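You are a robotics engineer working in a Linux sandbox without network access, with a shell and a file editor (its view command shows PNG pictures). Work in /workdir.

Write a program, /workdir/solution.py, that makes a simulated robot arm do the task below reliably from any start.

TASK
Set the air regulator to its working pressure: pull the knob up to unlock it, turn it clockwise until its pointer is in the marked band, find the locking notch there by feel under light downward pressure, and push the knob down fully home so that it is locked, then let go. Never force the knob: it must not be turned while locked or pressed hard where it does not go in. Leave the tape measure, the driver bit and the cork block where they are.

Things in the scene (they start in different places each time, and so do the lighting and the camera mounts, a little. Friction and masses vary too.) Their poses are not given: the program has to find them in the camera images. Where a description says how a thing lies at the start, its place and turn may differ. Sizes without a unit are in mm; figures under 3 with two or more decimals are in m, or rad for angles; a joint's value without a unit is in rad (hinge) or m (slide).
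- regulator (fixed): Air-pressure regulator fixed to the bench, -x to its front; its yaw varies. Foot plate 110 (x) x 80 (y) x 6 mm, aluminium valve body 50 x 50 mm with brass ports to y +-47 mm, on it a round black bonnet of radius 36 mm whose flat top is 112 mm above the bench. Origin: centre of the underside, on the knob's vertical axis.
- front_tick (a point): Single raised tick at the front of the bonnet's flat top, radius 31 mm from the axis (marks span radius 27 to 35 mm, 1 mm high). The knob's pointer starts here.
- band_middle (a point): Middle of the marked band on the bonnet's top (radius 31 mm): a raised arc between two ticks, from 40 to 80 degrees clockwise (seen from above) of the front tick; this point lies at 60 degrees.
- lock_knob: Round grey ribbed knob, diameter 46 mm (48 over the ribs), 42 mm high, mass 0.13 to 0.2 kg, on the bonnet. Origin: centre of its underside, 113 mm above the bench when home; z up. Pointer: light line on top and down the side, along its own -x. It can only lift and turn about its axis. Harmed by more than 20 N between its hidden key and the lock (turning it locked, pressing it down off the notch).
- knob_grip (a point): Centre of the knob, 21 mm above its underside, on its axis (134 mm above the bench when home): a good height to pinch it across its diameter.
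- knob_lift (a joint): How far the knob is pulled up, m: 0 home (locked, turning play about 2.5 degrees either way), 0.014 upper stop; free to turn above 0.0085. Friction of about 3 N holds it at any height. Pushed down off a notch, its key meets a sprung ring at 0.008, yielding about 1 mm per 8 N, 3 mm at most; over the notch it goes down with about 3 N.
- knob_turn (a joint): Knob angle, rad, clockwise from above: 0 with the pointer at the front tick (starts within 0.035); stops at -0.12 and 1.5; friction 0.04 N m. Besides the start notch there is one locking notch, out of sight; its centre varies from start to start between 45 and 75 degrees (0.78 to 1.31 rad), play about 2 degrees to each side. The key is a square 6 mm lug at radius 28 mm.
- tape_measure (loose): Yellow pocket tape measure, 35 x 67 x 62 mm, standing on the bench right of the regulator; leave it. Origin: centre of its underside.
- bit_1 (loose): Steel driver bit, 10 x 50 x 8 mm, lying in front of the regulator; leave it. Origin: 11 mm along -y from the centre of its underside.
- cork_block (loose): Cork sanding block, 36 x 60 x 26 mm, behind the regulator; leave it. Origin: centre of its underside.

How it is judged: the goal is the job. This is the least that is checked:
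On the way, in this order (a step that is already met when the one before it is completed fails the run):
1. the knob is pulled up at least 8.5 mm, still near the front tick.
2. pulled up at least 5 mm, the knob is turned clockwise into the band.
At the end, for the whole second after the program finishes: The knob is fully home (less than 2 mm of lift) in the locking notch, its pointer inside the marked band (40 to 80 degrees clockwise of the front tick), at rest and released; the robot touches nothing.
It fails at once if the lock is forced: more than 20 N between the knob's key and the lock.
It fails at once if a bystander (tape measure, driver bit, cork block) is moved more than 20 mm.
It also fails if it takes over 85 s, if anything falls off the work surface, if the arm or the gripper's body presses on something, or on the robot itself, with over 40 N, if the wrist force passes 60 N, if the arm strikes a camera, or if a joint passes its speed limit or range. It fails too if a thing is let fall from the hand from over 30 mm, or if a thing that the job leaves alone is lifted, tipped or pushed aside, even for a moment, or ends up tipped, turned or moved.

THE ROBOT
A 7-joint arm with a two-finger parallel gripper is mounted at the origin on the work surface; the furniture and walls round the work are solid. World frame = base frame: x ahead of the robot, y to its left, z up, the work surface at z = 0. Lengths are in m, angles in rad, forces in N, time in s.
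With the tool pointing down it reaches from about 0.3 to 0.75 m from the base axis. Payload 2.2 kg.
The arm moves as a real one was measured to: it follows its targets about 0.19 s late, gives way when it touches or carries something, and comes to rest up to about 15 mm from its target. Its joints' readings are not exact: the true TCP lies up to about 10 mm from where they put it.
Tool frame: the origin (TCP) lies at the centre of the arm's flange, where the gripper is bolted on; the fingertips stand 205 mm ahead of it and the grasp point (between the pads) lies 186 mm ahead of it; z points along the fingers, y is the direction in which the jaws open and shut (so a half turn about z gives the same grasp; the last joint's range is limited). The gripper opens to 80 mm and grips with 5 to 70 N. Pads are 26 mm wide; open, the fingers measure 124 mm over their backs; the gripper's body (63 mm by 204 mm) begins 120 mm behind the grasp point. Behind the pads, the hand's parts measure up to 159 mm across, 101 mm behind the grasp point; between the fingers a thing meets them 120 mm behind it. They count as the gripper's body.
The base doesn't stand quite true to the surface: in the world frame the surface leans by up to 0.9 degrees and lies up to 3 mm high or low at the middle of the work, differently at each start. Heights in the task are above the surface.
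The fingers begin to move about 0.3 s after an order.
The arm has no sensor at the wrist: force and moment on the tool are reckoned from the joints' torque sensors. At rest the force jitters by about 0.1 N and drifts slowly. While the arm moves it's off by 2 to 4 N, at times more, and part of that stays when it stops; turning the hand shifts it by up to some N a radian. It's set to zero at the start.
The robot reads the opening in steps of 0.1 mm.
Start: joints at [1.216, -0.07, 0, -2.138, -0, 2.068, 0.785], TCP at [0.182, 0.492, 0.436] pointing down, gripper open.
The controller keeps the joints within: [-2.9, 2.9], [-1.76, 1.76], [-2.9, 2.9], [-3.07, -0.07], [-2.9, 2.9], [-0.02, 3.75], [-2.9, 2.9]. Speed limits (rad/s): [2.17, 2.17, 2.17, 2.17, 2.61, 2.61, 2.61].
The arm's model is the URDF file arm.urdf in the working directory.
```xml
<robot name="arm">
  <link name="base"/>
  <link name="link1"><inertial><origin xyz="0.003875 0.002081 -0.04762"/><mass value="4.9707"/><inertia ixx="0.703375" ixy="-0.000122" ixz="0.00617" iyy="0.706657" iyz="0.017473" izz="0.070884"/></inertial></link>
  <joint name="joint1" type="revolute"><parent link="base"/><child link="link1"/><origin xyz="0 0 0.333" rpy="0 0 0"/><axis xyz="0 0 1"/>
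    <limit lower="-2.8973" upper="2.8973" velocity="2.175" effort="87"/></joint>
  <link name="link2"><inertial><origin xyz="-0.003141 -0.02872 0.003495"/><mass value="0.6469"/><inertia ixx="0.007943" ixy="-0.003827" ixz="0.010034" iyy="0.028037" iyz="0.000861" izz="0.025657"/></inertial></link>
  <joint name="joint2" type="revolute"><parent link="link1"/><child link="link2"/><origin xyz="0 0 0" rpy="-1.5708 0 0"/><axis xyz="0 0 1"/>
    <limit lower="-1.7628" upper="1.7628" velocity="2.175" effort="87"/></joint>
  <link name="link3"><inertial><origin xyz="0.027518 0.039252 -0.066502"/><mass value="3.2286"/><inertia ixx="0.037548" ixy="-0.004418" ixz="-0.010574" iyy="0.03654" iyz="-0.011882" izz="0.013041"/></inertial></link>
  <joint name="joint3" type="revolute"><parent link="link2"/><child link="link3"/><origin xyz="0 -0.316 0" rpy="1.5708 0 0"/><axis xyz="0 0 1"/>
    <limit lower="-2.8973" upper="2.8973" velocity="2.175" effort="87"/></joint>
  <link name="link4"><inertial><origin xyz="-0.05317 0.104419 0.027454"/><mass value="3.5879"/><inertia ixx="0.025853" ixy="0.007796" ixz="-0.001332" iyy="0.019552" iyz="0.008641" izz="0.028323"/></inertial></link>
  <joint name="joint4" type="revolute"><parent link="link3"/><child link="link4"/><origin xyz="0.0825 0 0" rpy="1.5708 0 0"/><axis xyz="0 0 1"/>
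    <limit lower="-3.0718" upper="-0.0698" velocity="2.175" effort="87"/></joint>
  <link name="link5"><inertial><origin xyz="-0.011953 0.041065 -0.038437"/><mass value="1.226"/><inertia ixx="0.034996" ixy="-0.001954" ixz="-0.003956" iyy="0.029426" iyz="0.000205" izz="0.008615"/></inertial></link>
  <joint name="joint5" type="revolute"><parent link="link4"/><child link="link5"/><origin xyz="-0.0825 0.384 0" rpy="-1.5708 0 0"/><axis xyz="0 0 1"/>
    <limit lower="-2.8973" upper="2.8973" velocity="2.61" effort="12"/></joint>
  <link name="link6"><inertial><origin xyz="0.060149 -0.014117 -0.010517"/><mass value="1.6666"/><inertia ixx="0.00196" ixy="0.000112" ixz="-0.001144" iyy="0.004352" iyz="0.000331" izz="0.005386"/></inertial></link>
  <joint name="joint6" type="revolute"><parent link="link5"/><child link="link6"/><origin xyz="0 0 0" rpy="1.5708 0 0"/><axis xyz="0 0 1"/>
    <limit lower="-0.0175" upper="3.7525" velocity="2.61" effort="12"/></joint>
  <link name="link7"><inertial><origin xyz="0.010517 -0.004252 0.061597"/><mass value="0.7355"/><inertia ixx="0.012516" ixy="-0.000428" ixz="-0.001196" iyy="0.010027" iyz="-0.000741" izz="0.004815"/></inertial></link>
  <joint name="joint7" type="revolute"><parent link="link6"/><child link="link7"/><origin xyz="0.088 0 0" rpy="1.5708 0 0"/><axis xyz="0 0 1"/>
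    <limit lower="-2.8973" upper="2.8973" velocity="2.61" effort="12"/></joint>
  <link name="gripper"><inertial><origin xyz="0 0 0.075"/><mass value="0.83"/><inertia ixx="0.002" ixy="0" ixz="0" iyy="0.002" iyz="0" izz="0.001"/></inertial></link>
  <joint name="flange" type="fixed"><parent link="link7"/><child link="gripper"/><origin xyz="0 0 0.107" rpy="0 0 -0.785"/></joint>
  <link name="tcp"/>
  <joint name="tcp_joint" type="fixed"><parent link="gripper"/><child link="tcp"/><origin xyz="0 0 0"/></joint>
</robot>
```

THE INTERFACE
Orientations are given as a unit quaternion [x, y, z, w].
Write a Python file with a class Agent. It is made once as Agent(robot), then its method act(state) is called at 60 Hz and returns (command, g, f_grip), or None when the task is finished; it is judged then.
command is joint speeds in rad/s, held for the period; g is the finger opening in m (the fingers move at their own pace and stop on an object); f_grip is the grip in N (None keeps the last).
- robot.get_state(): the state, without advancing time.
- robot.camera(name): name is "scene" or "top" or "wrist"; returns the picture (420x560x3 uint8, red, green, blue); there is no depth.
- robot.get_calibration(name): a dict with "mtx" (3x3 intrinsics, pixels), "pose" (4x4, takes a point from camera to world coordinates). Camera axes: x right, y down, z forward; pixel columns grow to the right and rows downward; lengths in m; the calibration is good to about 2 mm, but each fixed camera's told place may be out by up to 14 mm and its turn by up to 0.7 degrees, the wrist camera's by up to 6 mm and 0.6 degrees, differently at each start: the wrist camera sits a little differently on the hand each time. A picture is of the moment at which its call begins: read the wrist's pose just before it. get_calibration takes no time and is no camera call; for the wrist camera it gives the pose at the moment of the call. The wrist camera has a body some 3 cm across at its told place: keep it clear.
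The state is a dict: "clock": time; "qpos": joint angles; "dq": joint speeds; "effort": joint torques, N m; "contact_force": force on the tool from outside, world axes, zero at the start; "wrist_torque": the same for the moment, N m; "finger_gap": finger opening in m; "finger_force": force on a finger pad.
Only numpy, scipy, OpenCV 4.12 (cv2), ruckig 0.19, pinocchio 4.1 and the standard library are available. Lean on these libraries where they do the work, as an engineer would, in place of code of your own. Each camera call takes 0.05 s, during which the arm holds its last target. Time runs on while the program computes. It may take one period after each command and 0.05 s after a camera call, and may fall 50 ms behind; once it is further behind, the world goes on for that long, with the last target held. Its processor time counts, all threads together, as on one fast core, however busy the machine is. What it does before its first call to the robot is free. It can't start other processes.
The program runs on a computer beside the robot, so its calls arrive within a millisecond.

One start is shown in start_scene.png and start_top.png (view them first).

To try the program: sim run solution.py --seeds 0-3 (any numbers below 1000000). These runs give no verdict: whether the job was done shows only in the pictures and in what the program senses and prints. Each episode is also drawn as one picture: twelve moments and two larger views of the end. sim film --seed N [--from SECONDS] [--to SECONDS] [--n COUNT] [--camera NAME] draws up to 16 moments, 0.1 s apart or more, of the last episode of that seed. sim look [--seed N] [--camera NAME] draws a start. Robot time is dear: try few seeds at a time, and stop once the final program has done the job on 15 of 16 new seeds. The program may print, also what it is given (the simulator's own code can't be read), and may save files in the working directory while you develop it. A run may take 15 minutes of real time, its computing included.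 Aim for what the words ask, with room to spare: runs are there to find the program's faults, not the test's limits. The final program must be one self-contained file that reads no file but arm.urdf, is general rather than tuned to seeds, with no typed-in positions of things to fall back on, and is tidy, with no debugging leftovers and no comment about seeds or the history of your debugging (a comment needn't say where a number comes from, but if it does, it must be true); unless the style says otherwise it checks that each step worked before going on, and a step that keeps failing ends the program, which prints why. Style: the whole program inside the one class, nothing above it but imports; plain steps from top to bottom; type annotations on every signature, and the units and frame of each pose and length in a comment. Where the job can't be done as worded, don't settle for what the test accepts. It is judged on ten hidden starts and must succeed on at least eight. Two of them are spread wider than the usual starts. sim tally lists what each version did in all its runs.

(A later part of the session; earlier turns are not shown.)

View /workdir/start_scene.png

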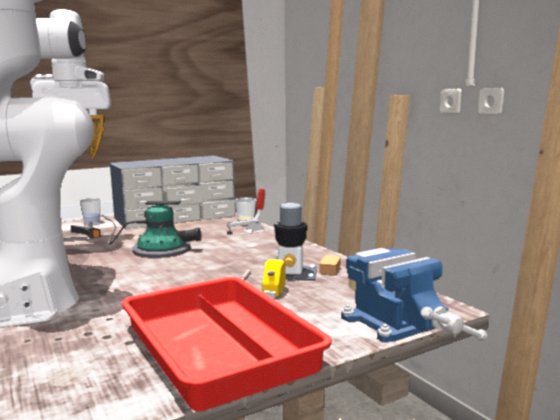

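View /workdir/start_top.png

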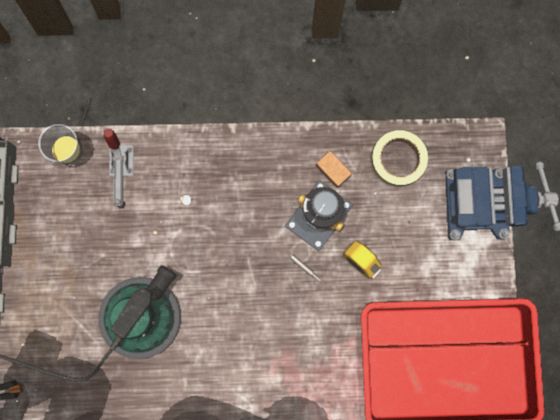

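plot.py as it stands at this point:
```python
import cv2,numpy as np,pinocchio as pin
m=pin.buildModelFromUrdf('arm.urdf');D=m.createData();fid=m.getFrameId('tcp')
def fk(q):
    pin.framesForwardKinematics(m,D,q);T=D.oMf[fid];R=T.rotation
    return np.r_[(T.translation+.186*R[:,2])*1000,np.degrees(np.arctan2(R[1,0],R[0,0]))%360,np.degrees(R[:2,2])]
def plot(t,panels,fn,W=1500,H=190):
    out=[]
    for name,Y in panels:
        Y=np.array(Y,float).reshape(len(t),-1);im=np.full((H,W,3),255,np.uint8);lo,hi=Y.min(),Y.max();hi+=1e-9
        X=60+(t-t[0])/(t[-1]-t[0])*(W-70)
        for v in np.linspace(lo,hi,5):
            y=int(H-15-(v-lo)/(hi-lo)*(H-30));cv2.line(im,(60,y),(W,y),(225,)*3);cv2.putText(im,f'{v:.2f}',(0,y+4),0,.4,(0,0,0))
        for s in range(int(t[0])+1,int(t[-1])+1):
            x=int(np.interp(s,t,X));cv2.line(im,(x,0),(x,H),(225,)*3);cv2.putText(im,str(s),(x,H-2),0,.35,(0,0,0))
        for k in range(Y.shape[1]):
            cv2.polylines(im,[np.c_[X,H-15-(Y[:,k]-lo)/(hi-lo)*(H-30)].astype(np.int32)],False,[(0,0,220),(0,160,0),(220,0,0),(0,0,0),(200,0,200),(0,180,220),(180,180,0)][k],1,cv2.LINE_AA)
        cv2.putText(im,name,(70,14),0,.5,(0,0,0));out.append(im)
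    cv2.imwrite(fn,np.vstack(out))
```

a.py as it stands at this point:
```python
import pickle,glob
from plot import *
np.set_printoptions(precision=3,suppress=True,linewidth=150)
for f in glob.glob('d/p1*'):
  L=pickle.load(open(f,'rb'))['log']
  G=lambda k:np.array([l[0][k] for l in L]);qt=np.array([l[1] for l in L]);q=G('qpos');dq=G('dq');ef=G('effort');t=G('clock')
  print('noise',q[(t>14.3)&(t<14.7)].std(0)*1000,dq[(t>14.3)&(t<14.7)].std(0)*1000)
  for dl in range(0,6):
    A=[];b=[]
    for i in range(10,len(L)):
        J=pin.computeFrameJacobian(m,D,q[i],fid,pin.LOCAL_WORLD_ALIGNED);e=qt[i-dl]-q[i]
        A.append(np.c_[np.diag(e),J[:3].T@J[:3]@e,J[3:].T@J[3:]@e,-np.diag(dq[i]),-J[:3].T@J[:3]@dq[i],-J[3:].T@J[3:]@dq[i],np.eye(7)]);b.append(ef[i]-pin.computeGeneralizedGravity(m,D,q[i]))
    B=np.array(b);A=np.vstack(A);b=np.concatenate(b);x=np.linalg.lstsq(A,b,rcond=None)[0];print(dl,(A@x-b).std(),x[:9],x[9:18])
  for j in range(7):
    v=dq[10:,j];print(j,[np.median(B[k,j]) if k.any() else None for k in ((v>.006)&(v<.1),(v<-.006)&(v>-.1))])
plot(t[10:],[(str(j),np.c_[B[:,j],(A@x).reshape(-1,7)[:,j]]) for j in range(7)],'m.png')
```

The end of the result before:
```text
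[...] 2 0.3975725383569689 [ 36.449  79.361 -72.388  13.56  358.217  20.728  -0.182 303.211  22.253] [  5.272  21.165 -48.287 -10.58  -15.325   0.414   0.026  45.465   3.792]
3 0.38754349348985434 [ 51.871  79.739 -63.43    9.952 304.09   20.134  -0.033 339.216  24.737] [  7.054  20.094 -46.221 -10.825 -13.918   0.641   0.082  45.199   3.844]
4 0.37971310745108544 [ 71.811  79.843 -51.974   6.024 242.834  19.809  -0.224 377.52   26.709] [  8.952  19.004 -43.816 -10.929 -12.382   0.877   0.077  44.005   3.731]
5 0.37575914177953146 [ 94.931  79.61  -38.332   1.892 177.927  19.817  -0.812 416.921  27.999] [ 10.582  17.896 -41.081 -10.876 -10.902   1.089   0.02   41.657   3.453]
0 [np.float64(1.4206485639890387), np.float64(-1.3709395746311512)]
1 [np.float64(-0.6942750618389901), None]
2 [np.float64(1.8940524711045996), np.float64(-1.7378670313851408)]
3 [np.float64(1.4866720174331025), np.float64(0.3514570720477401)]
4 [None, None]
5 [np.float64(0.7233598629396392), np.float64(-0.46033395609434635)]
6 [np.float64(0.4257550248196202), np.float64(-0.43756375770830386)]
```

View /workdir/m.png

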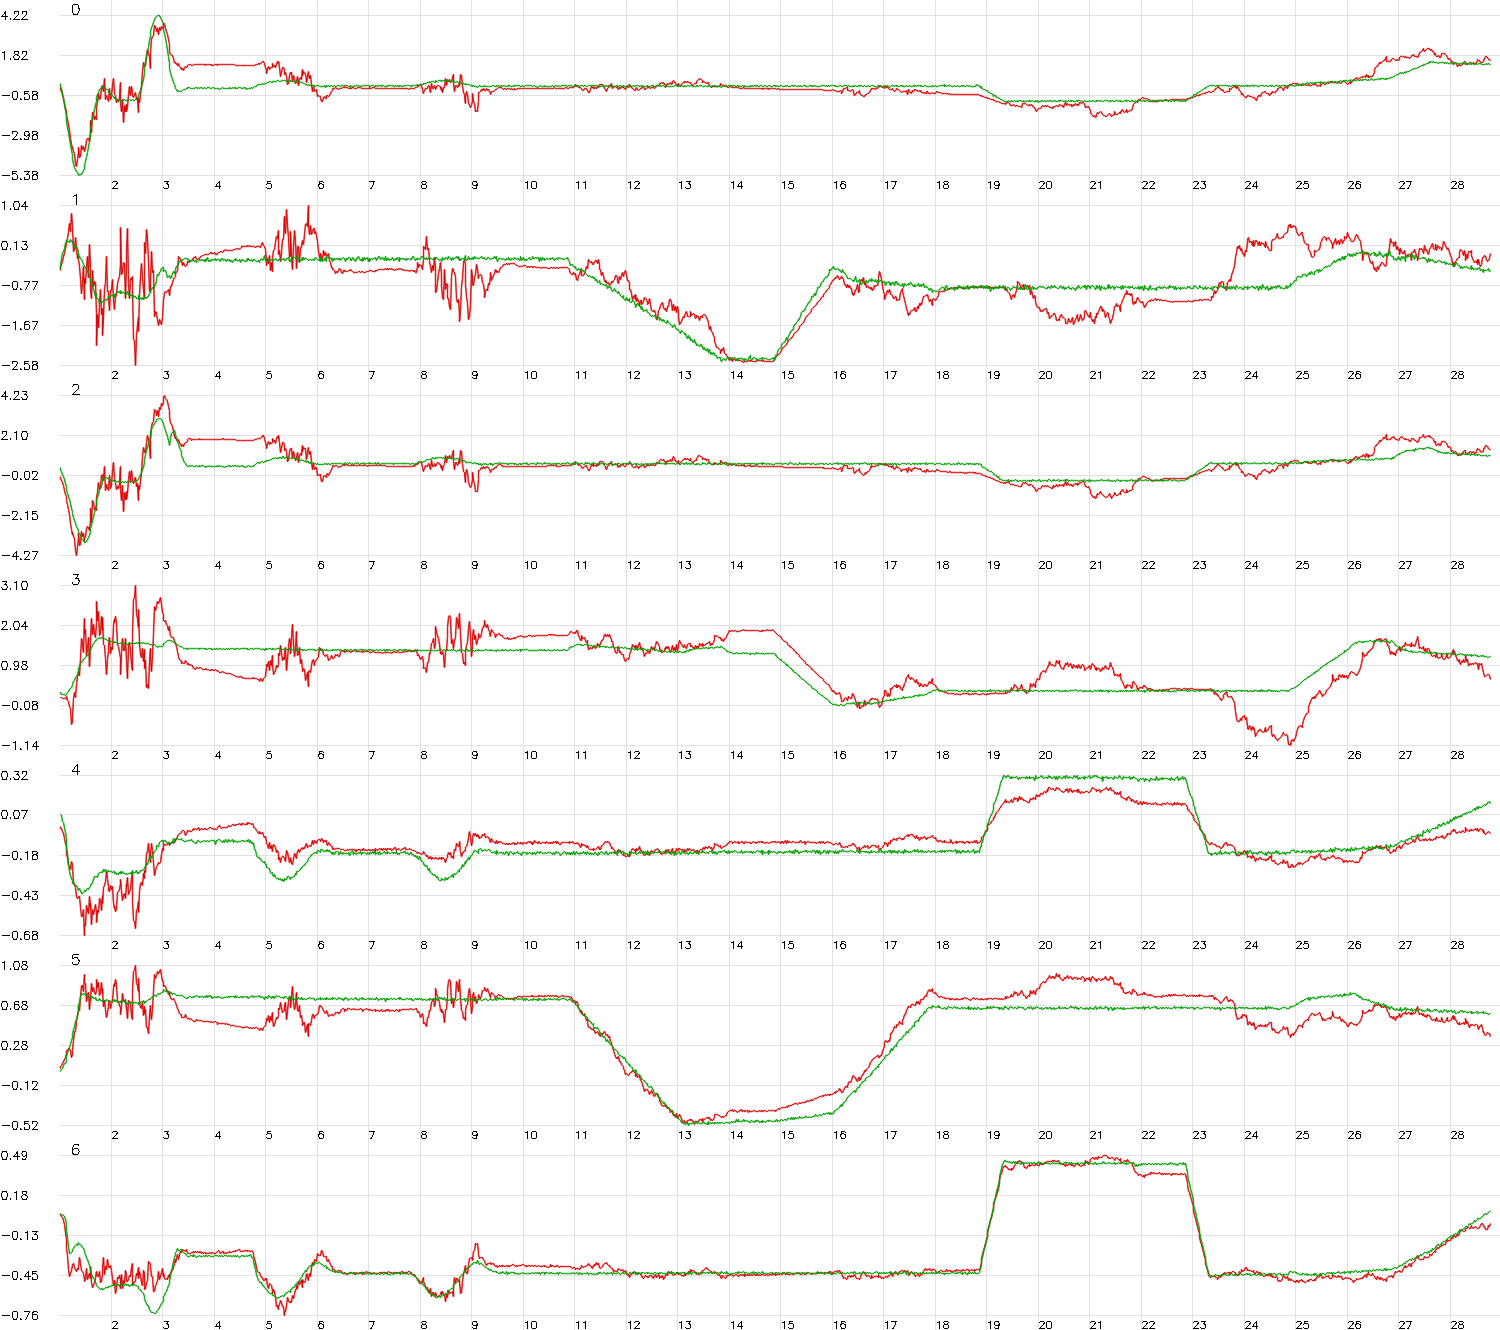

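```bash
cd /workdir; cat > a.py <<'E'
import pickle,glob
from plot import *
np.set_printoptions(precision=2,suppress=True,linewidth=170)
for dl in range(2,9):
  A=[];b=[]
  for n,f in enumerate(glob.glob('d/p1*')):
    L=pickle.load(open(f,'rb'))['log']
    G=lambda k:np.array([l[0][k] for l in L]);qt=np.array([l[1] for l in L]);q=G('qpos');dq=G('dq');ef=G('effort');t=G('clock');W=np.c_[G('contact_force'),G('wrist_torque')]
    B=[]
    for i in range(10,len(L)):
        J=pin.computeFrameJacobian(m,D,q[i],fid,pin.LOCAL_WORLD_ALIGNED);e=qt[i-dl]-q[i]
        A.append(np.c_[np.diag(e),J[:3].T@J[:3]@e,J[3:].T@J[3:]@e,-np.diag(dq[i]),-J[:3].T@J[:3]@dq[i],-J[3:].T@J[3:]@dq[i],np.eye(7)*n,np.eye(7)*(1-n)]);b.append(ef[i]-pin.computeGeneralizedGravity(m,D,q[i])+J.T@W[i]);B.append(b[-1])
    B=np.array(B)
    if dl==2:
      for j in range(7):
        v=dq[10:,j];print(j,[round(np.median(B[k,j]),2) if k.any() else None for k in ((v>.004)&(v<.1),(v<-.004)&(v>-.1))])
  A=np.vstack(A);b=np.concatenate(b);x=np.linalg.lstsq(A,b,rcond=None)[0];print(dl,(A@x-b).std(),x[:9],x[9:18])
K=np.diag([40,30,50,25,35,25,10])+J.T@np.diag([400]*3+[15]*3)@J
Jg=J.copy();Jg[:3]+=np.cross(J[3:].T,[0,0,-.186]).T
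print(Jg@np.linalg.inv(K)@Jg.T*1000);print(Jg)
E
python a.py
```

```text
0 [np.float64(0.62), np.float64(-0.67)]
1 [np.float64(-0.66), np.float64(-2.45)]
2 [np.float64(0.45), np.float64(-0.9)]
3 [np.float64(1.48), np.float64(-0.18)]
4 [None, None]
5 [np.float64(0.79), np.float64(-0.43)]
6 [np.float64(0.4), np.float64(-0.4)]
0 [np.float64(0.37), np.float64(-1.16)]
1 [np.float64(-0.39), None]
2 [np.float64(0.23), np.float64(-1.22)]
3 [np.float64(1.6), np.float64(-0.04)]
4 [None, None]
5 [np.float64(0.8), np.float64(-0.39)]
6 [np.float64(0.4), np.float64(-0.4)]
2 0.13183065535030924 [  4.9   39.15 -11.59  37.03 380.92  25.51  10.04 237.79   9.58] [ 1.24 10.03 -0.59 10.78 -1.38  2.84  1.71 31.78  1.68]
3 0.11031663086340693 [ 10.79  37.43  -5.38  35.12 410.42  25.21  11.01 267.33  11.12] [ 2.09  9.39  1.    9.74 -0.68  2.48  1.73 31.78  1.79]
4 0.08782931227619485 [ 19.    35.61   2.91  32.98 428.07  25.01  11.46 298.34  12.48] [ 3.06  8.77  2.84  8.71  0.12  2.09  1.64 30.96  1.81]
5 0.06739204549939275 [ 28.84  33.77  13.1   30.68 428.91  24.98  11.32 329.69  13.53] [ 3.97  8.19  4.93  7.73  0.95  1.68  1.45 29.11  1.74]
6 0.05584276753551774 [ 38.43  32.03  24.74  28.35 413.16  25.1   10.68 359.65  14.18] [ 4.55  7.63  7.23  6.83  1.75  1.23  1.19 26.09  1.58]
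7 0.06066879339666491 [ 45.2   30.52  37.12  26.19 383.63  25.37   9.79 385.82  14.44] [ 4.58  7.11  9.65  6.06  2.45  0.74  0.93 21.79  1.36]
8 0.0775928834845239 [ 47.34  29.38  49.22  24.45 344.78  25.71   8.92 405.73  14.36] [ 4.09  6.63 12.05  5.42  3.04  0.23  0.69 16.27  1.11]
[[ 2.56  0.02  0.62 -0.34 -5.77  0.09]
 [ 0.02  2.72 -0.08  3.28  0.34  0.68]
 [ 0.62 -0.08  1.99 -0.39 -2.85 -0.  ]
 [-0.34  3.28 -0.39 15.29  0.88 -3.66]
 [-5.77  0.34 -2.85  0.88 21.68  0.5 ]
 [ 0.09  0.68 -0.   -3.66  0.5  42.19]]
[[ 0.07 -0.11  0.08  0.42  0.03  0.29 -0.  ]
 [ 0.55  0.02  0.56 -0.06  0.2  -0.04 -0.  ]
 [ 0.   -0.56  0.    0.46  0.    0.09  0.  ]
 [ 0.    0.13  0.06 -0.13  0.84 -0.13 -0.01]
 [ 0.    0.99 -0.01 -0.99 -0.11 -0.99  0.  ]
 [ 1.   -0.    1.   -0.   -0.52 -0.   -1.  ]]
```

```bash
cd /workdir; cat > solution.py <<'E'
from collections import deque
from collections.abc import Generator, Iterator

import cv2
import numpy as np
import pinocchio as pin
from ruckig import InputParameter, Ruckig, Trajectory
from scipy.optimize import minimize


class Agent:
    """Unlocks the air regulator's knob, turns it into the band and locks it there.

    Units are m, rad, s and N. Positions are in the world (base) frame unless a comment
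    says otherwise. A heading is an angle about world z, anticlockwise from world x; a turn
    is clockwise from above. The hand's position is that of its grasp point, and its heading
    is that of the tool's x axis, the side on which the wrist camera sits.

    A regulator pose is [x, y, z, front, turn]: the centre of its underside (m, world), the
    heading of its front tick, and the pointer's turn from that tick (rad).

    The job is the list of steps in `run`. Each step is a generator that yields once per
    control period and raises RuntimeError if it did not work.
    """

    # Arm. The stiffnesses are round values, checked against logged joint torques.
    PERIOD = 1 / 60  # s
    LAG = 0.19  # s, of the arm behind its target
    GRASP_AHEAD = 0.186  # m, from the TCP along tool z
    OPEN_GAP = 0.08  # m, between the pads
    GRIP = 30.0  # N
    JOINT_STIFFNESS = np.diag([40.0, 30, 50, 25, 35, 25, 10])  # N m/rad
    TCP_STIFFNESS = np.diag([400.0, 400, 400, 15, 15, 15])  # N/m and N m/rad

    # Regulator: radii in m from its axis, heights in m above its underside.
    BONNET_RADIUS = 0.036
    BONNET_TOP = 0.112
    KNOB_RADIUS = 0.0235  # halfway up the ribs
    KNOB_TOP = 0.155
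    GRASP_HEIGHT = 0.143  # leaves the fingertips 12 mm above the bonnet
    HOVER_HEIGHT = 0.22
    BAND = np.radians([40.0, 80.0])  # rad, turn from the front tick

    # Working the knob: lifts in m up from where it was gripped, turns in rad from there.
    FREE_LIFT = 0.012
    RING_LIFT = 0.008
    NOTCH_LIFT = 0.0045  # lower than the ring can yield
    HOME_LIFT = 0.001
    SWEEP = np.radians([42.5, 77.5])  # inside the band wherever in its play the knob starts
    SWEEP_SPEED = np.radians(3.0)  # rad/s
    SLIDE_SPEED = 0.007  # m/s
    SPRING = 500.0  # N/m, vertical, from the goal to the hand while it holds the knob
    FORCE_LIMIT = 16.0  # N, vertical, on the hand
    TWIST_LIMIT = np.radians(2.6)  # rad that the hand may trail its goal in a sweep

    def __init__(self, robot: object) -> None:
        self.robot = robot
        self.model = pin.buildModelFromUrdf("arm.urdf")
        self.data = self.model.createData()
        self.tcp = self.model.getFrameId("tcp")
        self.edges = self.regulator_edges()
        self.state: dict = {}
        self.target = np.array(robot.get_state()["qpos"])  # rad, wanted joint target
        self.sent = self.target.copy()  # rad, the joint target that the controller holds
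        self.trim = np.zeros(7)  # rad, added to the target against sag and joint friction
        self.goal, self.heading = self.hand_pose(self.target)  # m and rad, world
        self.gap = self.OPEN_GAP  # m, ordered finger opening
        self.forces: deque[float] = deque(maxlen=9)  # N, latest readings along world z
        self.force_zero = 0.0  # N, their mean with the hand free
        self.home_z = 0.0  # m, world: the hand's height on gripping the locked knob
        self.home_heading = 0.0  # rad, world: its heading at that moment
        self.steps = self.run()

    def act(self, state: dict) -> tuple[np.ndarray, float, float] | None:
        self.state = state
        self.forces.append(state["contact_force"][2])
        try:
            next(self.steps)
        except StopIteration:
            return None
        speeds = np.clip((self.target - self.sent) / self.PERIOD, -1.8, 1.8)  # rad/s
        self.sent = self.sent + speeds * self.PERIOD
        return speeds, self.gap, self.GRIP

    # ---------------------------------------------------------------- the job

    def run(self) -> Iterator[None]:
        try:
            regulator = yield from self.find_regulator()
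            regulator = yield from self.measure_regulator(regulator)
            yield from self.grip_knob(regulator)
            yield from self.pull_up()
            yield from self.turn_into_band()
            yield from self.find_notch()
            yield from self.push_home()
            yield from self.let_go()
            yield from self.check_pointer(regulator)
        except RuntimeError as reason:
            print(f"Stopped: {reason}.")
            if self.gap < self.OPEN_GAP:
                yield from self.let_go()

    def find_regulator(self) -> Generator[None, None, np.ndarray]:
        """Returns a rough regulator pose, searched for over the arm's reach in the top view."""
        places = self.grid(np.zeros(3), 0.78, 0.003)  # m, world, on the bench
        reach = np.hypot(places[:, 0], places[:, 1])  # m from the base axis
        places = places[(places[:, 0] > 0.25) & (reach > 0.3) & (reach < 0.78)]
        for _ in range(3):
            pose, match = self.locate("top", places, np.radians(np.arange(0, 360, 6)), np.zeros(1))
            if match > 0.4:
                pose[2] = 0.0
                pose[3] %= 2 * np.pi
                return pose
            yield
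        raise RuntimeError("the top camera does not show the regulator")

    def measure_regulator(self, rough: np.ndarray) -> Generator[None, None, np.ndarray]:
        """Returns the regulator pose as seen from the wrist, hovering over the `rough` pose.

        The camera's mounting error turns with the hand while the regulator stays put, so
        views at several headings tell the two apart. The hand ends at its grasp heading,
        with the camera over the marks as far as the last joint's range allows.
        """
        hover = rough[:3] + [0, 0, self.HOVER_HEIGHT]  # m, world
        bearing = np.arctan2(rough[1], rough[0])  # rad, world, of the regulator from the base
        grasp_heading = np.clip(rough[3] - 0.5, bearing + 0.3, bearing + 3.4)  # rad, world
        for _ in range(2):
            poses, rows = [], []
            for heading in grasp_heading - np.array([2.0, 1.0, 0.0]):
                yield from self.travel(hover, heading)
                pose, match = self.look_closely(rough, np.zeros(1))
                if match > 0.4:
                    cos, sin = np.cos(heading), np.sin(heading)
                    poses.append(pose)
                    rows += [[1, 0, cos, -sin], [0, 1, sin, cos]]
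            if len(poses) < 2:
                continue
            seen = np.array(poses)[:, :2].ravel()  # m, world
            fit = np.linalg.lstsq(rows, seen, rcond=None)[0]  # m: axis (world), error (hand)
            if np.abs(rows @ fit - seen).max() < 0.002 and np.hypot(*fit[2:]) < 0.015:
                return np.r_[fit[:2], np.median(poses, axis=0)[2:]]
        raise RuntimeError("the wrist camera's views of the knob are unclear or disagree")

    def grip_knob(self, regulator: np.ndarray) -> Iterator[None]:
        """Lowers the open hand round the knob at the `regulator` pose and pinches it."""
        grasp = regulator[:3] + [0, 0, self.GRASP_HEIGHT]  # m, world
        self.force_zero = np.mean(self.forces)
        yield from self.approach(grasp + [0, 0, 0.05])
        yield from self.approach(grasp)
        self.ease_twist()
        yield from self.wait(0.4)
        self.force_zero = np.mean(self.forces)
        for gap in np.r_[np.full(20, 0.062), np.linspace(0.062, 0.04, 50), 0.0]:  # m
            self.gap = gap
            yield
        yield from self.wait(0.7)
        position, self.home_heading = self.hand_pose(self.state["qpos"])
        self.home_z = position[2]
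        self.take_present_pose()
        self.ease_twist()
        if abs(self.state["finger_gap"] - 2 * self.KNOB_RADIUS) > 0.005:
            raise RuntimeError("the fingers did not close across the knob")

    def pull_up(self) -> Iterator[None]:
        """Pulls the knob clear of the lock, stopping short of its upper stop."""
        while self.lift() < self.FREE_LIFT - self.SLIDE_SPEED * self.LAG:
            if self.spring_force() > self.FORCE_LIMIT:
                raise RuntimeError("the knob does not come up")
            yield from self.work_knob(rise=self.SLIDE_SPEED)
        yield from self.work_knob(duration=0.4)

    def turn_into_band(self) -> Iterator[None]:
        """Turns the raised knob until its pointer is just inside the band."""
        end = self.home_heading - self.SWEEP[0]  # rad, world
        for (self.heading,) in self.profile(np.array([self.heading]), np.array([end]), 0.35, 0.5):
            yield from self.work_knob()
        yield from self.work_knob(duration=0.4)
        while self.turn() < self.SWEEP[0] - self.SWEEP_SPEED * self.LAG:
            if self.twist() > self.TWIST_LIMIT:
                raise RuntimeError("the knob does not turn into the band")
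            yield from self.work_knob(spin=self.SWEEP_SPEED)
        yield from self.work_knob(duration=0.3)

    def find_notch(self) -> Iterator[None]:
        """Leans the key on the ring and turns slowly through the band until it drops."""
        while self.lift() > self.RING_LIFT + 0.001:
            if self.spring_force() < -10.0:
                raise RuntimeError("the knob does not slide down to the ring")
            yield from self.work_knob(rise=-self.SLIDE_SPEED)
        sliding = self.spring_force()  # N that just overcomes the arm's and knob's friction

        for direction, end, pressure in ((1, self.SWEEP[1], 5.0), (-1, self.SWEEP[0], 7.5)):
            while self.spring_force() > sliding - pressure and self.lift() > self.NOTCH_LIFT:
                yield from self.work_knob(rise=-self.SLIDE_SPEED)
            lifts = deque([self.lift()], maxlen=30)  # m, over the last half second
            while direction * (end - self.turn()) > 0 and self.twist() < self.TWIST_LIMIT:
                lifts.append(self.lift())
                if lifts[-1] < self.NOTCH_LIFT:
                    self.goal[2] += (sliding - self.spring_force()) / self.SPRING
                    yield from self.work_knob(duration=0.3)
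                    return
                dropping = lifts[0] - lifts[-1] > 0.002
                yield from self.work_knob(spin=0.0 if dropping else direction * self.SWEEP_SPEED)
        raise RuntimeError("no locking notch was felt in the band")

    def push_home(self) -> Iterator[None]:
        """Pushes the knob down its notch until a few newtons more move it no further."""
        self.ease_twist()
        lifts: deque[float] = deque(maxlen=60)  # m, over the last second
        while len(lifts) < lifts.maxlen or lifts[0] - lifts[-1] > 0.0005:
            yield from self.work_knob(rise=-self.SLIDE_SPEED)
            lifts.append(self.lift())
            if lifts[-1] < -0.004:
                raise RuntimeError("the fingers slip on the knob")
        if self.lift() > self.HOME_LIFT:
            raise RuntimeError(f"the knob stops {self.lift() * 1000:.1f} mm short of home")

    def let_go(self) -> Iterator[None]:
        """Takes the load off the knob, opens the fingers and lifts the hand clear."""
        self.goal[2] = self.home_z + self.lift()
        self.target = self.joints_for(self.goal, self.heading) + self.trim
        self.ease_twist()
        yield from self.wait(0.4)
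        self.gap = self.OPEN_GAP
        yield from self.wait(1.2)
        if self.state["finger_gap"] < self.OPEN_GAP - 0.01:
            raise RuntimeError("the fingers do not open")
        rise = self.HOVER_HEIGHT - self.GRASP_HEIGHT  # m along world z
        yield from self.travel(self.goal + [0, 0, rise], self.heading)

    def check_pointer(self, regulator: np.ndarray) -> Iterator[None]:
        """Reads the released knob's pointer against the marks at the `regulator` pose."""
        for _ in range(3):
            pose, match = self.look_closely(regulator, np.radians(np.arange(-6, 90, 4)))
            if match > 0.4 and self.BAND[0] < pose[4] < self.BAND[1]:
                print(f"Locked, with the pointer at {np.degrees(pose[4]):.0f} degrees.")
                return
            yield
        raise RuntimeError("the pointer is not seen in the band")

    # ---------------------------------------------------------------- holding the knob

    def work_knob(self, rise: float = 0.0, spin: float = 0.0, duration: float = PERIOD) -> Iterator[None]:
        """Moves the goal up at `rise` (m/s) and clockwise at `spin` (rad/s) for `duration` (s).

        The target is the pose at the hand's own height plus the joint deflection that makes
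        the spring's force, so that the soft arm pushes straight along the knob's axis.
        """
        for _ in range(round(duration / self.PERIOD)):
            if abs(self.sensed_force()) > self.FORCE_LIMIT:
                raise RuntimeError("the knob resists too hard")
            self.goal[2] += rise * self.PERIOD
            self.heading -= spin * self.PERIOD
            level = np.r_[self.goal[:2], self.home_z + self.lift()]  # m, world
            jacobian, stiffness = self.arm_stiffness()
            deflection = np.linalg.solve(stiffness, jacobian[2] * self.spring_force())  # rad
            self.target = self.joints_for(level, self.heading) + self.trim + deflection
            yield

    def ease_twist(self) -> None:
        """Takes the drive torque off the last joint, so that the key is not held against the lock."""
        stiffness = self.arm_stiffness()[1]
        torques = np.zeros(7)  # N m
        torques[6] = stiffness[6] @ (self.target - self.state["qpos"])
        change = np.linalg.solve(stiffness, torques)  # rad
        self.trim = self.trim - change
        self.target = self.target - change

    def take_present_pose(self) -> None:
        """Makes the hand's present pose its goal without moving the joint target."""
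        self.goal, self.heading = self.hand_pose(self.state["qpos"])
        self.trim = self.target - self.joints_for(self.goal, self.heading)

    def lift(self) -> float:
        """The hand's rise since it gripped the knob, m along world z."""
        return self.hand_pose(self.state["qpos"])[0][2] - self.home_z

    def turn(self) -> float:
        """The hand's clockwise turn since it gripped the knob, rad."""
        return self.home_heading - self.hand_pose(self.state["qpos"])[1]

    def twist(self) -> float:
        """The angle between the hand's heading and that of its goal, rad."""
        return abs(self.heading - self.hand_pose(self.state["qpos"])[1])

    def spring_force(self) -> float:
        """The force with which the hand is driven, N along world z."""
        return self.SPRING * (self.goal[2] - self.home_z - self.lift())

    def sensed_force(self) -> float:
        """The smoothed force on the hand from outside, N along world z."""
        return np.mean(self.forces) - self.force_zero

    # ---------------------------------------------------------------- free motion

    def travel(self, position: np.ndarray, heading: float) -> Iterator[None]:
        """Moves the hand roughly to `position` (m, world) and `heading` (rad, world)."""
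        self.goal, self.heading = position.copy(), heading
        end = self.joints_for(position, heading) + self.trim  # rad
        for self.target in self.profile(self.target, end, 1.1, 1.8):
            yield
        yield from self.wait(0.6)

    def approach(self, position: np.ndarray) -> Iterator[None]:
        """Moves the hand straight to `position` (m, world), trimming out the arm's error."""
        self.take_present_pose()
        path = [self.goal + share * (position - self.goal)  # m, world
                for share in self.profile(np.zeros(1), np.ones(1), 0.7, 1.2)]
        delay = round(self.LAG / self.PERIOD)
        wanted = deque([self.joints_for(self.goal, self.heading)] * delay, maxlen=delay)  # rad
        for tick, self.goal in enumerate(path + [position] * 150):
            wanted.append(self.joints_for(self.goal, self.heading))
            self.trim = self.trim + 2.5 * self.PERIOD * (wanted[0] - self.state["qpos"])
            self.target = wanted[-1] + self.trim
            yield
            if self.sensed_force() > 10.0:
                raise RuntimeError("the hand met something on its way down")
            miss = np.linalg.norm(self.hand_pose(self.state["qpos"])[0] - position)  # m
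            if tick > len(path) + delay and miss < 0.0012:
                return
        if miss > 0.004:
            raise RuntimeError("the hand does not settle over the knob")

    def wait(self, duration: float) -> Iterator[None]:
        """Holds the joint target for `duration` (s)."""
        for _ in range(round(duration / self.PERIOD)):
            yield

    def profile(self, start: np.ndarray, end: np.ndarray, speed: float, acceleration: float) -> np.ndarray:
        """Returns a smooth rest-to-rest move, one row per period, in the units of `start`."""
        count = len(start)
        move, path = InputParameter(count), Trajectory(count)
        move.current_position, move.target_position = start.tolist(), end.tolist()
        move.max_velocity = [speed] * count
        move.max_acceleration = [acceleration] * count
        move.max_jerk = [6 * acceleration] * count
        Ruckig(count).calculate(move, path)
        times = np.r_[np.arange(self.PERIOD, path.duration, self.PERIOD), path.duration]  # s
        return np.array([path.at_time(time)[0] for time in times])

    # ---------------------------------------------------------------- arm model

    def hand_pose(self, joints: np.ndarray) -> tuple[np.ndarray, float]:
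        """Returns the hand's position (m, world) and unwrapped heading (rad) at `joints` (rad)."""
        pin.framesForwardKinematics(self.model, self.data, joints)
        tool = self.data.oMf[self.tcp]  # tool frame to world, m
        heading = np.arctan2(tool.rotation[1, 0], tool.rotation[0, 0])
        heading = np.unwrap([joints[0] + np.pi / 4 - joints[6], heading])[1]
        return tool.translation + self.GRASP_AHEAD * tool.rotation[:, 2], heading

    def joints_for(self, position: np.ndarray, heading: float) -> np.ndarray:
        """Returns joints (rad) that point the hand down at `position` (m) and `heading` (rad), world."""
        rotation = pin.rpy.rpyToMatrix(np.pi, 0.0, heading)  # tool axes to world
        flange = position + [0, 0, self.GRASP_AHEAD]  # m, world
        bearing = np.arctan2(position[1], position[0])  # rad, world
        joints = np.array([bearing, 0, 0, -2.1, 0, 2.1, bearing + np.pi / 4 - heading])
        for _ in range(8):
            jacobian = pin.computeFrameJacobian(self.model, self.data, joints, self.tcp, pin.LOCAL_WORLD_ALIGNED)
            jacobian[:, 2] = 0.0  # the third joint stays at zero, which keeps the elbow up
            tool = pin.updateFramePlacement(self.model, self.data, self.tcp)
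            error = np.r_[flange - tool.translation, pin.log3(rotation @ tool.rotation.T)]
            joints += np.clip(np.linalg.lstsq(jacobian, error, rcond=None)[0], -0.5, 0.5)
        return joints

    def arm_stiffness(self) -> tuple[np.ndarray, np.ndarray]:
        """Returns the TCP's Jacobian (world axes) and the joints' stiffness matrix (N m/rad)."""
        joints = self.state["qpos"]
        jacobian = pin.computeFrameJacobian(self.model, self.data, joints, self.tcp, pin.LOCAL_WORLD_ALIGNED)
        return jacobian, self.JOINT_STIFFNESS + jacobian.T @ self.TCP_STIFFNESS @ jacobian

    # ---------------------------------------------------------------- vision

    def look_closely(self, near: np.ndarray, turns: np.ndarray) -> tuple[np.ndarray, float]:
        """Locates the regulator from the wrist, about the pose `near`, trying `turns` (rad)."""
        fronts = near[3] + np.radians(np.arange(-9, 10, 3))  # rad, world
        return self.locate("wrist", self.grid(near[:3], 0.06, 0.0012), fronts, turns)

    def locate(self, camera: str, places: np.ndarray, fronts: np.ndarray,
               turns: np.ndarray) -> tuple[np.ndarray, float]:
        """Takes a picture and returns the regulator pose that fits it best, and its match.

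        The round outlines shortlist the `places` (m, world), the marks pick among these and
        among the `fronts` and `turns` (rad), and a local search refines the best pose.
        """
        calibration = self.robot.get_calibration(camera)
        grey = cv2.cvtColor(self.robot.camera(camera), cv2.COLOR_RGB2GRAY).astype(np.float32)
        sharp = self.edge_field(grey, 0.7)
        soft = sharp if camera == "top" else self.edge_field(grey, 1.5)

        def best(poses: np.ndarray, edges: np.ndarray, count: int) -> np.ndarray:
            batches = np.array_split(poses, len(poses) // 1000 + 1)
            matches = np.concatenate([self.match(batch, edges, soft, calibration) for batch in batches])
            return poses[np.argsort(-matches)[:count]]

        def refine(pose: np.ndarray, field: np.ndarray) -> tuple[np.ndarray, float]:
            steps = np.diag([0.0015, 0.0015, 0.008, 0.05, 0.05])  # m and rad
            fit = minimize(lambda trial: -self.match(trial[None], self.edges, field, calibration)[0],
                           pose, method="Nelder-Mead",
                           options={"initial_simplex": np.vstack([pose, pose + steps]), "xatol": 3e-4})
            return fit.x, -fit.fun

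        shortlist = best(np.pad(places, ((0, 0), (0, 2))), self.edges[self.edges["drop"] > 0], 60)
        poses = np.array([[*place[:3], front, turn] for place in shortlist for front in fronts for turn in turns])
        return refine(refine(best(poses, self.edges, 1)[0], soft)[0], sharp)

    def match(self, poses: np.ndarray, edges: np.ndarray, field: np.ndarray, calibration: dict) -> np.ndarray:
        """Returns, per regulator pose, how well `edges` lie on the edge `field` (0 to about 1)."""
        eye, axes = calibration["pose"][:3, 3], calibration["pose"][:3, :3]  # m, camera to world
        x, y, z, front, turn = poses.T[:, :, None]
        rotor = np.where(edges["turns"], np.exp(1j * (front - turn)), np.exp(1j * front))
        offset, normal = edges["point"] * rotor, edges["normal"] * rotor  # world axes, as x + iy
        to_eye = eye[0] - x + 1j * (eye[1] - y) - offset  # m, world axes, as x + iy

        # On the side facing the camera, a cylinder's outline is its lower rim.
        height = edges["height"] - edges["drop"] * ((to_eye * offset.conj()).real > 0)
        at_knob_top = offset + to_eye * (self.KNOB_TOP - height) / (eye[2] - z - height)
        hidden = (edges["height"] < self.GRASP_HEIGHT) & (np.abs(at_knob_top) < self.KNOB_RADIUS)

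        points = np.stack([x + offset.real, y + offset.imag, z + height], axis=-1)  # m, world
        rays = (points - eye) @ (axes @ calibration["mtx"].T)
        pixels = (rays[..., :2] / rays[..., 2:]).astype(np.float32)
        slope = cv2.remap(field, pixels, None, cv2.INTER_CUBIC) @ axes[:2, :2].T  # world axes
        agreement = slope[..., 0] * normal.real + slope[..., 1] * normal.imag
        return np.where(hidden, 0.0, agreement).mean(axis=1)

    def regulator_edges(self) -> np.ndarray:
        """Returns points on the outlines of the bonnet, the knob and their light marks.

        Each has its place (m from the axis, as x + iy with x towards the front tick), the
        unit normal towards the lighter side, its height (m above the underside), the drop
        from there to a cylinder's lower rim (m), and whether it turns with the knob.
        """
        rows = []
        for out in np.exp(1j * np.radians(np.arange(0, 360, 10))):
            rows.append((self.BONNET_RADIUS * out, out, self.BONNET_TOP, 0.02, False))
            rows.append((self.KNOB_RADIUS * out, -out, self.KNOB_TOP - 0.004, 0.038, False))
        mark_top = self.BONNET_TOP + 0.001
        for side in (1, -1):
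            for out in np.exp(-1j * np.r_[0.0, self.BAND]):  # the three ticks
                for radius in np.linspace(0.028, 0.034, 4):
                    rows.append(((radius + 0.001j * side) * out, -1j * side * out, mark_top, 0, False))
            for out in np.exp(-1j * np.linspace(*self.BAND, 12)[1:-1]):  # the band's arc
                rows.append(((0.033 + 0.002 * side) * out, -side * out, mark_top, 0, False))
            for radius in np.linspace(0.004, 0.019, 9):  # the pointer
                rows.append((radius + 0.0015j * side, -1j * side, self.KNOB_TOP, 0, True))
        fields = [("point", complex), ("normal", complex), ("height", float), ("drop", float), ("turns", bool)]
        return np.array(rows, dtype=fields)

    @staticmethod
    def edge_field(grey: np.ndarray, blur: float) -> np.ndarray:
        """Returns the gradient after a `blur` (pixels), scaled by local contrast to even out shadows."""
        smooth = cv2.GaussianBlur(grey, (0, 0), blur)
        slope = np.dstack([cv2.Sobel(smooth, -1, 1, 0), cv2.Sobel(smooth, -1, 0, 1)]) / 8
        contrast = np.sqrt(cv2.GaussianBlur((slope**2).sum(axis=2), (0, 0), 1.0 + blur))
        return slope / (contrast[..., None] + 1.5)

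    @staticmethod
    def grid(centre: np.ndarray, half_width: float, spacing: float) -> np.ndarray:
        """Returns a level square grid of points about `centre` (all in m, world)."""
        x, y = np.mgrid[-half_width:half_width:spacing, -half_width:half_width:spacing]
        return centre + np.c_[x.ravel(), y.ravel(), np.zeros(x.size)]
E
cat > v.py <<'E'
import pickle,glob,cv2,numpy as np,time,sys
from solution import Agent
np.set_printoptions(precision=1,suppress=True,linewidth=170)
class R:
    def get_state(s): return dict(qpos=np.array([1.216,-.07,0,-2.138,0,2.068,.785]))
    def get_calibration(s,n): return s.cal
    def camera(s,n): return s.img
r=R();a=Agent(r);U=np.array([1000]*3+[57.3]*2)
def draw(pose,half,k):
    e=a.edges;c=r.cal;eye=c['pose'][:3,3];o=e['point']*np.exp(1j*(pose[3]-pose[4]*e['turns']));te=eye[0]-pose[0]+1j*(eye[1]-pose[1])-o
    P=np.c_[o.real,o.imag,e['height']-e['drop']*((te*o.conj()).real>0)]+pose[:3];u=(P-eye)@c['pose'][:3,:3]@c['mtx'].T;u=u[:,:2]/u[:,2:]
    c0=u[:72].mean(0).astype(int)-half;im=cv2.warpAffine(r.img[...,::-1].copy(),np.array([[k,0,-k*c0[0]],[0,k,-k*c0[1]]],float),(2*half*k,)*2,flags=cv2.INTER_CUBIC)
    for p in (u-c0)*k: cv2.circle(im,(int(round(p[0])),int(round(p[1]))),1 if half>40 else 0,(0,0,255),-1)
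    return im
def sheet(o,n,f):
    o=o+[o[0]*0]*(-len(o)%n);cv2.imwrite(f,np.vstack([np.hstack(o[i:i+n]) for i in range(0,len(o),n)]))
if __name__=='__main__':
  o=[]
  for f in glob.glob('d/p1*'):
    d=pickle.load(open(f,'rb'));x,y,fr=d['top']
    for st,r.cal,r.img in d['pics']:
        t=time.process_time();p,s=a.look_closely(np.array([x,y,0,fr,0]),np.zeros(1));print(p*U,round(s,2),round(time.process_time()-t,2));o.append(draw(p,60,4))
  sheet(o,3,'m2.png');o=[]
  r.cal=pickle.load(open('d/s0_2.pk','rb'))['top'][0]
  pl=a.grid(np.zeros(3),.78,.003);re=np.hypot(*pl.T[:2]);pl=pl[(pl[:,0]>.25)&(re>.3)&(re<.78)]
  for f in sorted(glob.glob('tops/*')):
    r.img=cv2.imread(f)[...,::-1].copy();t=time.process_time();F=np.radians(np.arange(0,360,6))
    p,s=a.locate('top',pl,F,np.zeros(1));t=time.process_time()-t;p2,s2=a.locate('top',pl[np.hypot(*(pl-p[:3]).T[:2])>.04],F,np.zeros(1));print(f,p*U,round(s,2),round(s2,2),round(t,2));o.append(draw(p,30,3))
  sheet(o,8,'m.png')
E
python v.py
```

View /workdir/m.png

View /workdir/m2.png

```text
[466.3   4.8  -3.1 171.3  -0.6] 0.94 0.13
[467.9   3.3  -0.6 170.9   1.3] 0.9 0.1
[470.7   3.3  -6.2 171.8   0.5] 0.99 0.1
[ 531.5 -101.2   -0.7  171.8    2.4] 0.74 0.1
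[ 537.4 -104.6   -8.2  174.    -4.2] 1.02 0.1
[ 543.1 -100.5   -7.4  173.1   -2.2] 0.94 0.1
tops/100.png [499.5 135.4 -31.2 176.4  -2.3] 0.73 0.33 0.36
tops/101.png [488.8  72.4 -54.2 207.   -7. ] 0.78 0.35 0.34
tops/102.png [538.4 -38.4 -32.9 167.9   1.7] 0.82 0.34 0.34
tops/103.png [ 464.2 -101.9  -31.6  186.8   -4.4] 0.8 0.39 0.34
tops/104.png [488.   30.9 -15.  168.4   4.4] 0.86 0.35 0.33
tops/105.png [587.1 125.4 -30.6 197.6   1.8] 0.73 0.39 0.34
tops/106.png [523.7  60.3 -26.5 142.8   0.7] 0.97 0.36 0.31
tops/107.png [470.1 103.6 -40.5 206.6  -0.3] 0.9 0.36 0.31
tops/108.png [483.9  52.1 -25.9 154.2   2.1] 0.85 0.37 0.31
tops/109.png [523.3 -16.6 -13.2 165.7  -2.7] 0.68 0.45 0.31
tops/110.png [563.4  86.3 -30.3 195.6  -2. ] 0.95 0.39 0.34
tops/111.png [464.8  24.9 -22.9 186.9   6.6] 0.95 0.34 0.3
tops/112.png [552.5 -12.3 -43.  123.5   6.7] 0.9 0.42 0.31
tops/113.png [482.6 -17.6 -36.1 188.3  -1.6] 0.7 0.34 0.32
tops/114.png [548.1  19.7 -30.3 196.3  -2. ] 0.83 0.4 0.32
tops/115.png [497.9 123.1 -40.9 186.1   3.7] 0.85 0.36 0.32
tops/116.png [536.9 112.2 -21.1 222.9  -4. ] 0.81 0.36 0.32
tops/117.png [478.3 -13.8 -55.  154.9   0. ] 0.98 0.32 0.32
tops/118.png [558.4  -9.7 -53.5 138.9   0.9] 0.83 0.33 0.33
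tops/119.png [567.7  -7.7 -35.8 164.5  -1.7] 0.71 0.36 0.32
tops/120.png [485.4  30.3 -20.7 191.1  -6.5] 0.63 0.36 0.3
tops/121.png [546.5  -7.5 -54.  191.6  -7.4] 0.94 0.36 0.33
tops/122.png [529.   43.7 -16.4 150.9   1. ] 0.83 0.36 0.32
tops/123.png [534.6 -22.6 -35.4 186.1  -4.3] 0.95 0.36 0.32
tops/124.png [490.6   9.  -30.8 183.4   5.7] 0.75 0.42 0.34
tops/125.png [ 544.6 -107.4  -38.8  127.3   -1.8] 0.75 0.37 0.34
tops/126.png [586.2  72.3 -20.1 201.2  -2.7] 0.9 0.4 0.32
tops/127.png [ 513.9 -105.5  -27.1  181.3   -1.3] 0.9 0.38 0.33
tops/128.png [506.7 114.4 -26.4 199.1  -2.6] 0.86 0.37 0.33
tops/129.png [453.4 -18.1  -6.  221.1  -6. ] 0.93 0.36 0.32
tops/130.png [ 490.4 -130.2  -33.7  185.6   -9.1] 0.87 0.38 0.33
tops/131.png [503.3 -89.3 -46.4 151.6  -2.6] 0.87 0.35 0.33
tops/132.png [569.8 119.4 -45.2 190.3  -6.9] 0.92 0.38 0.33
tops/133.png [520.8  38.2 -49.  199.1  -3.4] 0.94 0.34 0.28
tops/134.png [ 511.4 -100.1  -17.1  183.6    1. ] 0.89 0.37 0.28
tops/135.png [571.   15.5 -55.1 221.7  -1.6] 0.98 0.38 0.28
tops/136.png [556.7 -43.5 -54.7 163.6  -0.8] 0.81 0.38 0.27
tops/137.png [ 480.7 -124.3  -11.3  174.5   -3.6] 0.77 0.38 0.27
tops/138.png [524.  -38.2 -27.6 212.9  -4.9] 0.9 0.37 0.27
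tops/139.png [529.  -96.7 -42.3 161.4   1.5] 0.87 0.35 0.27
```

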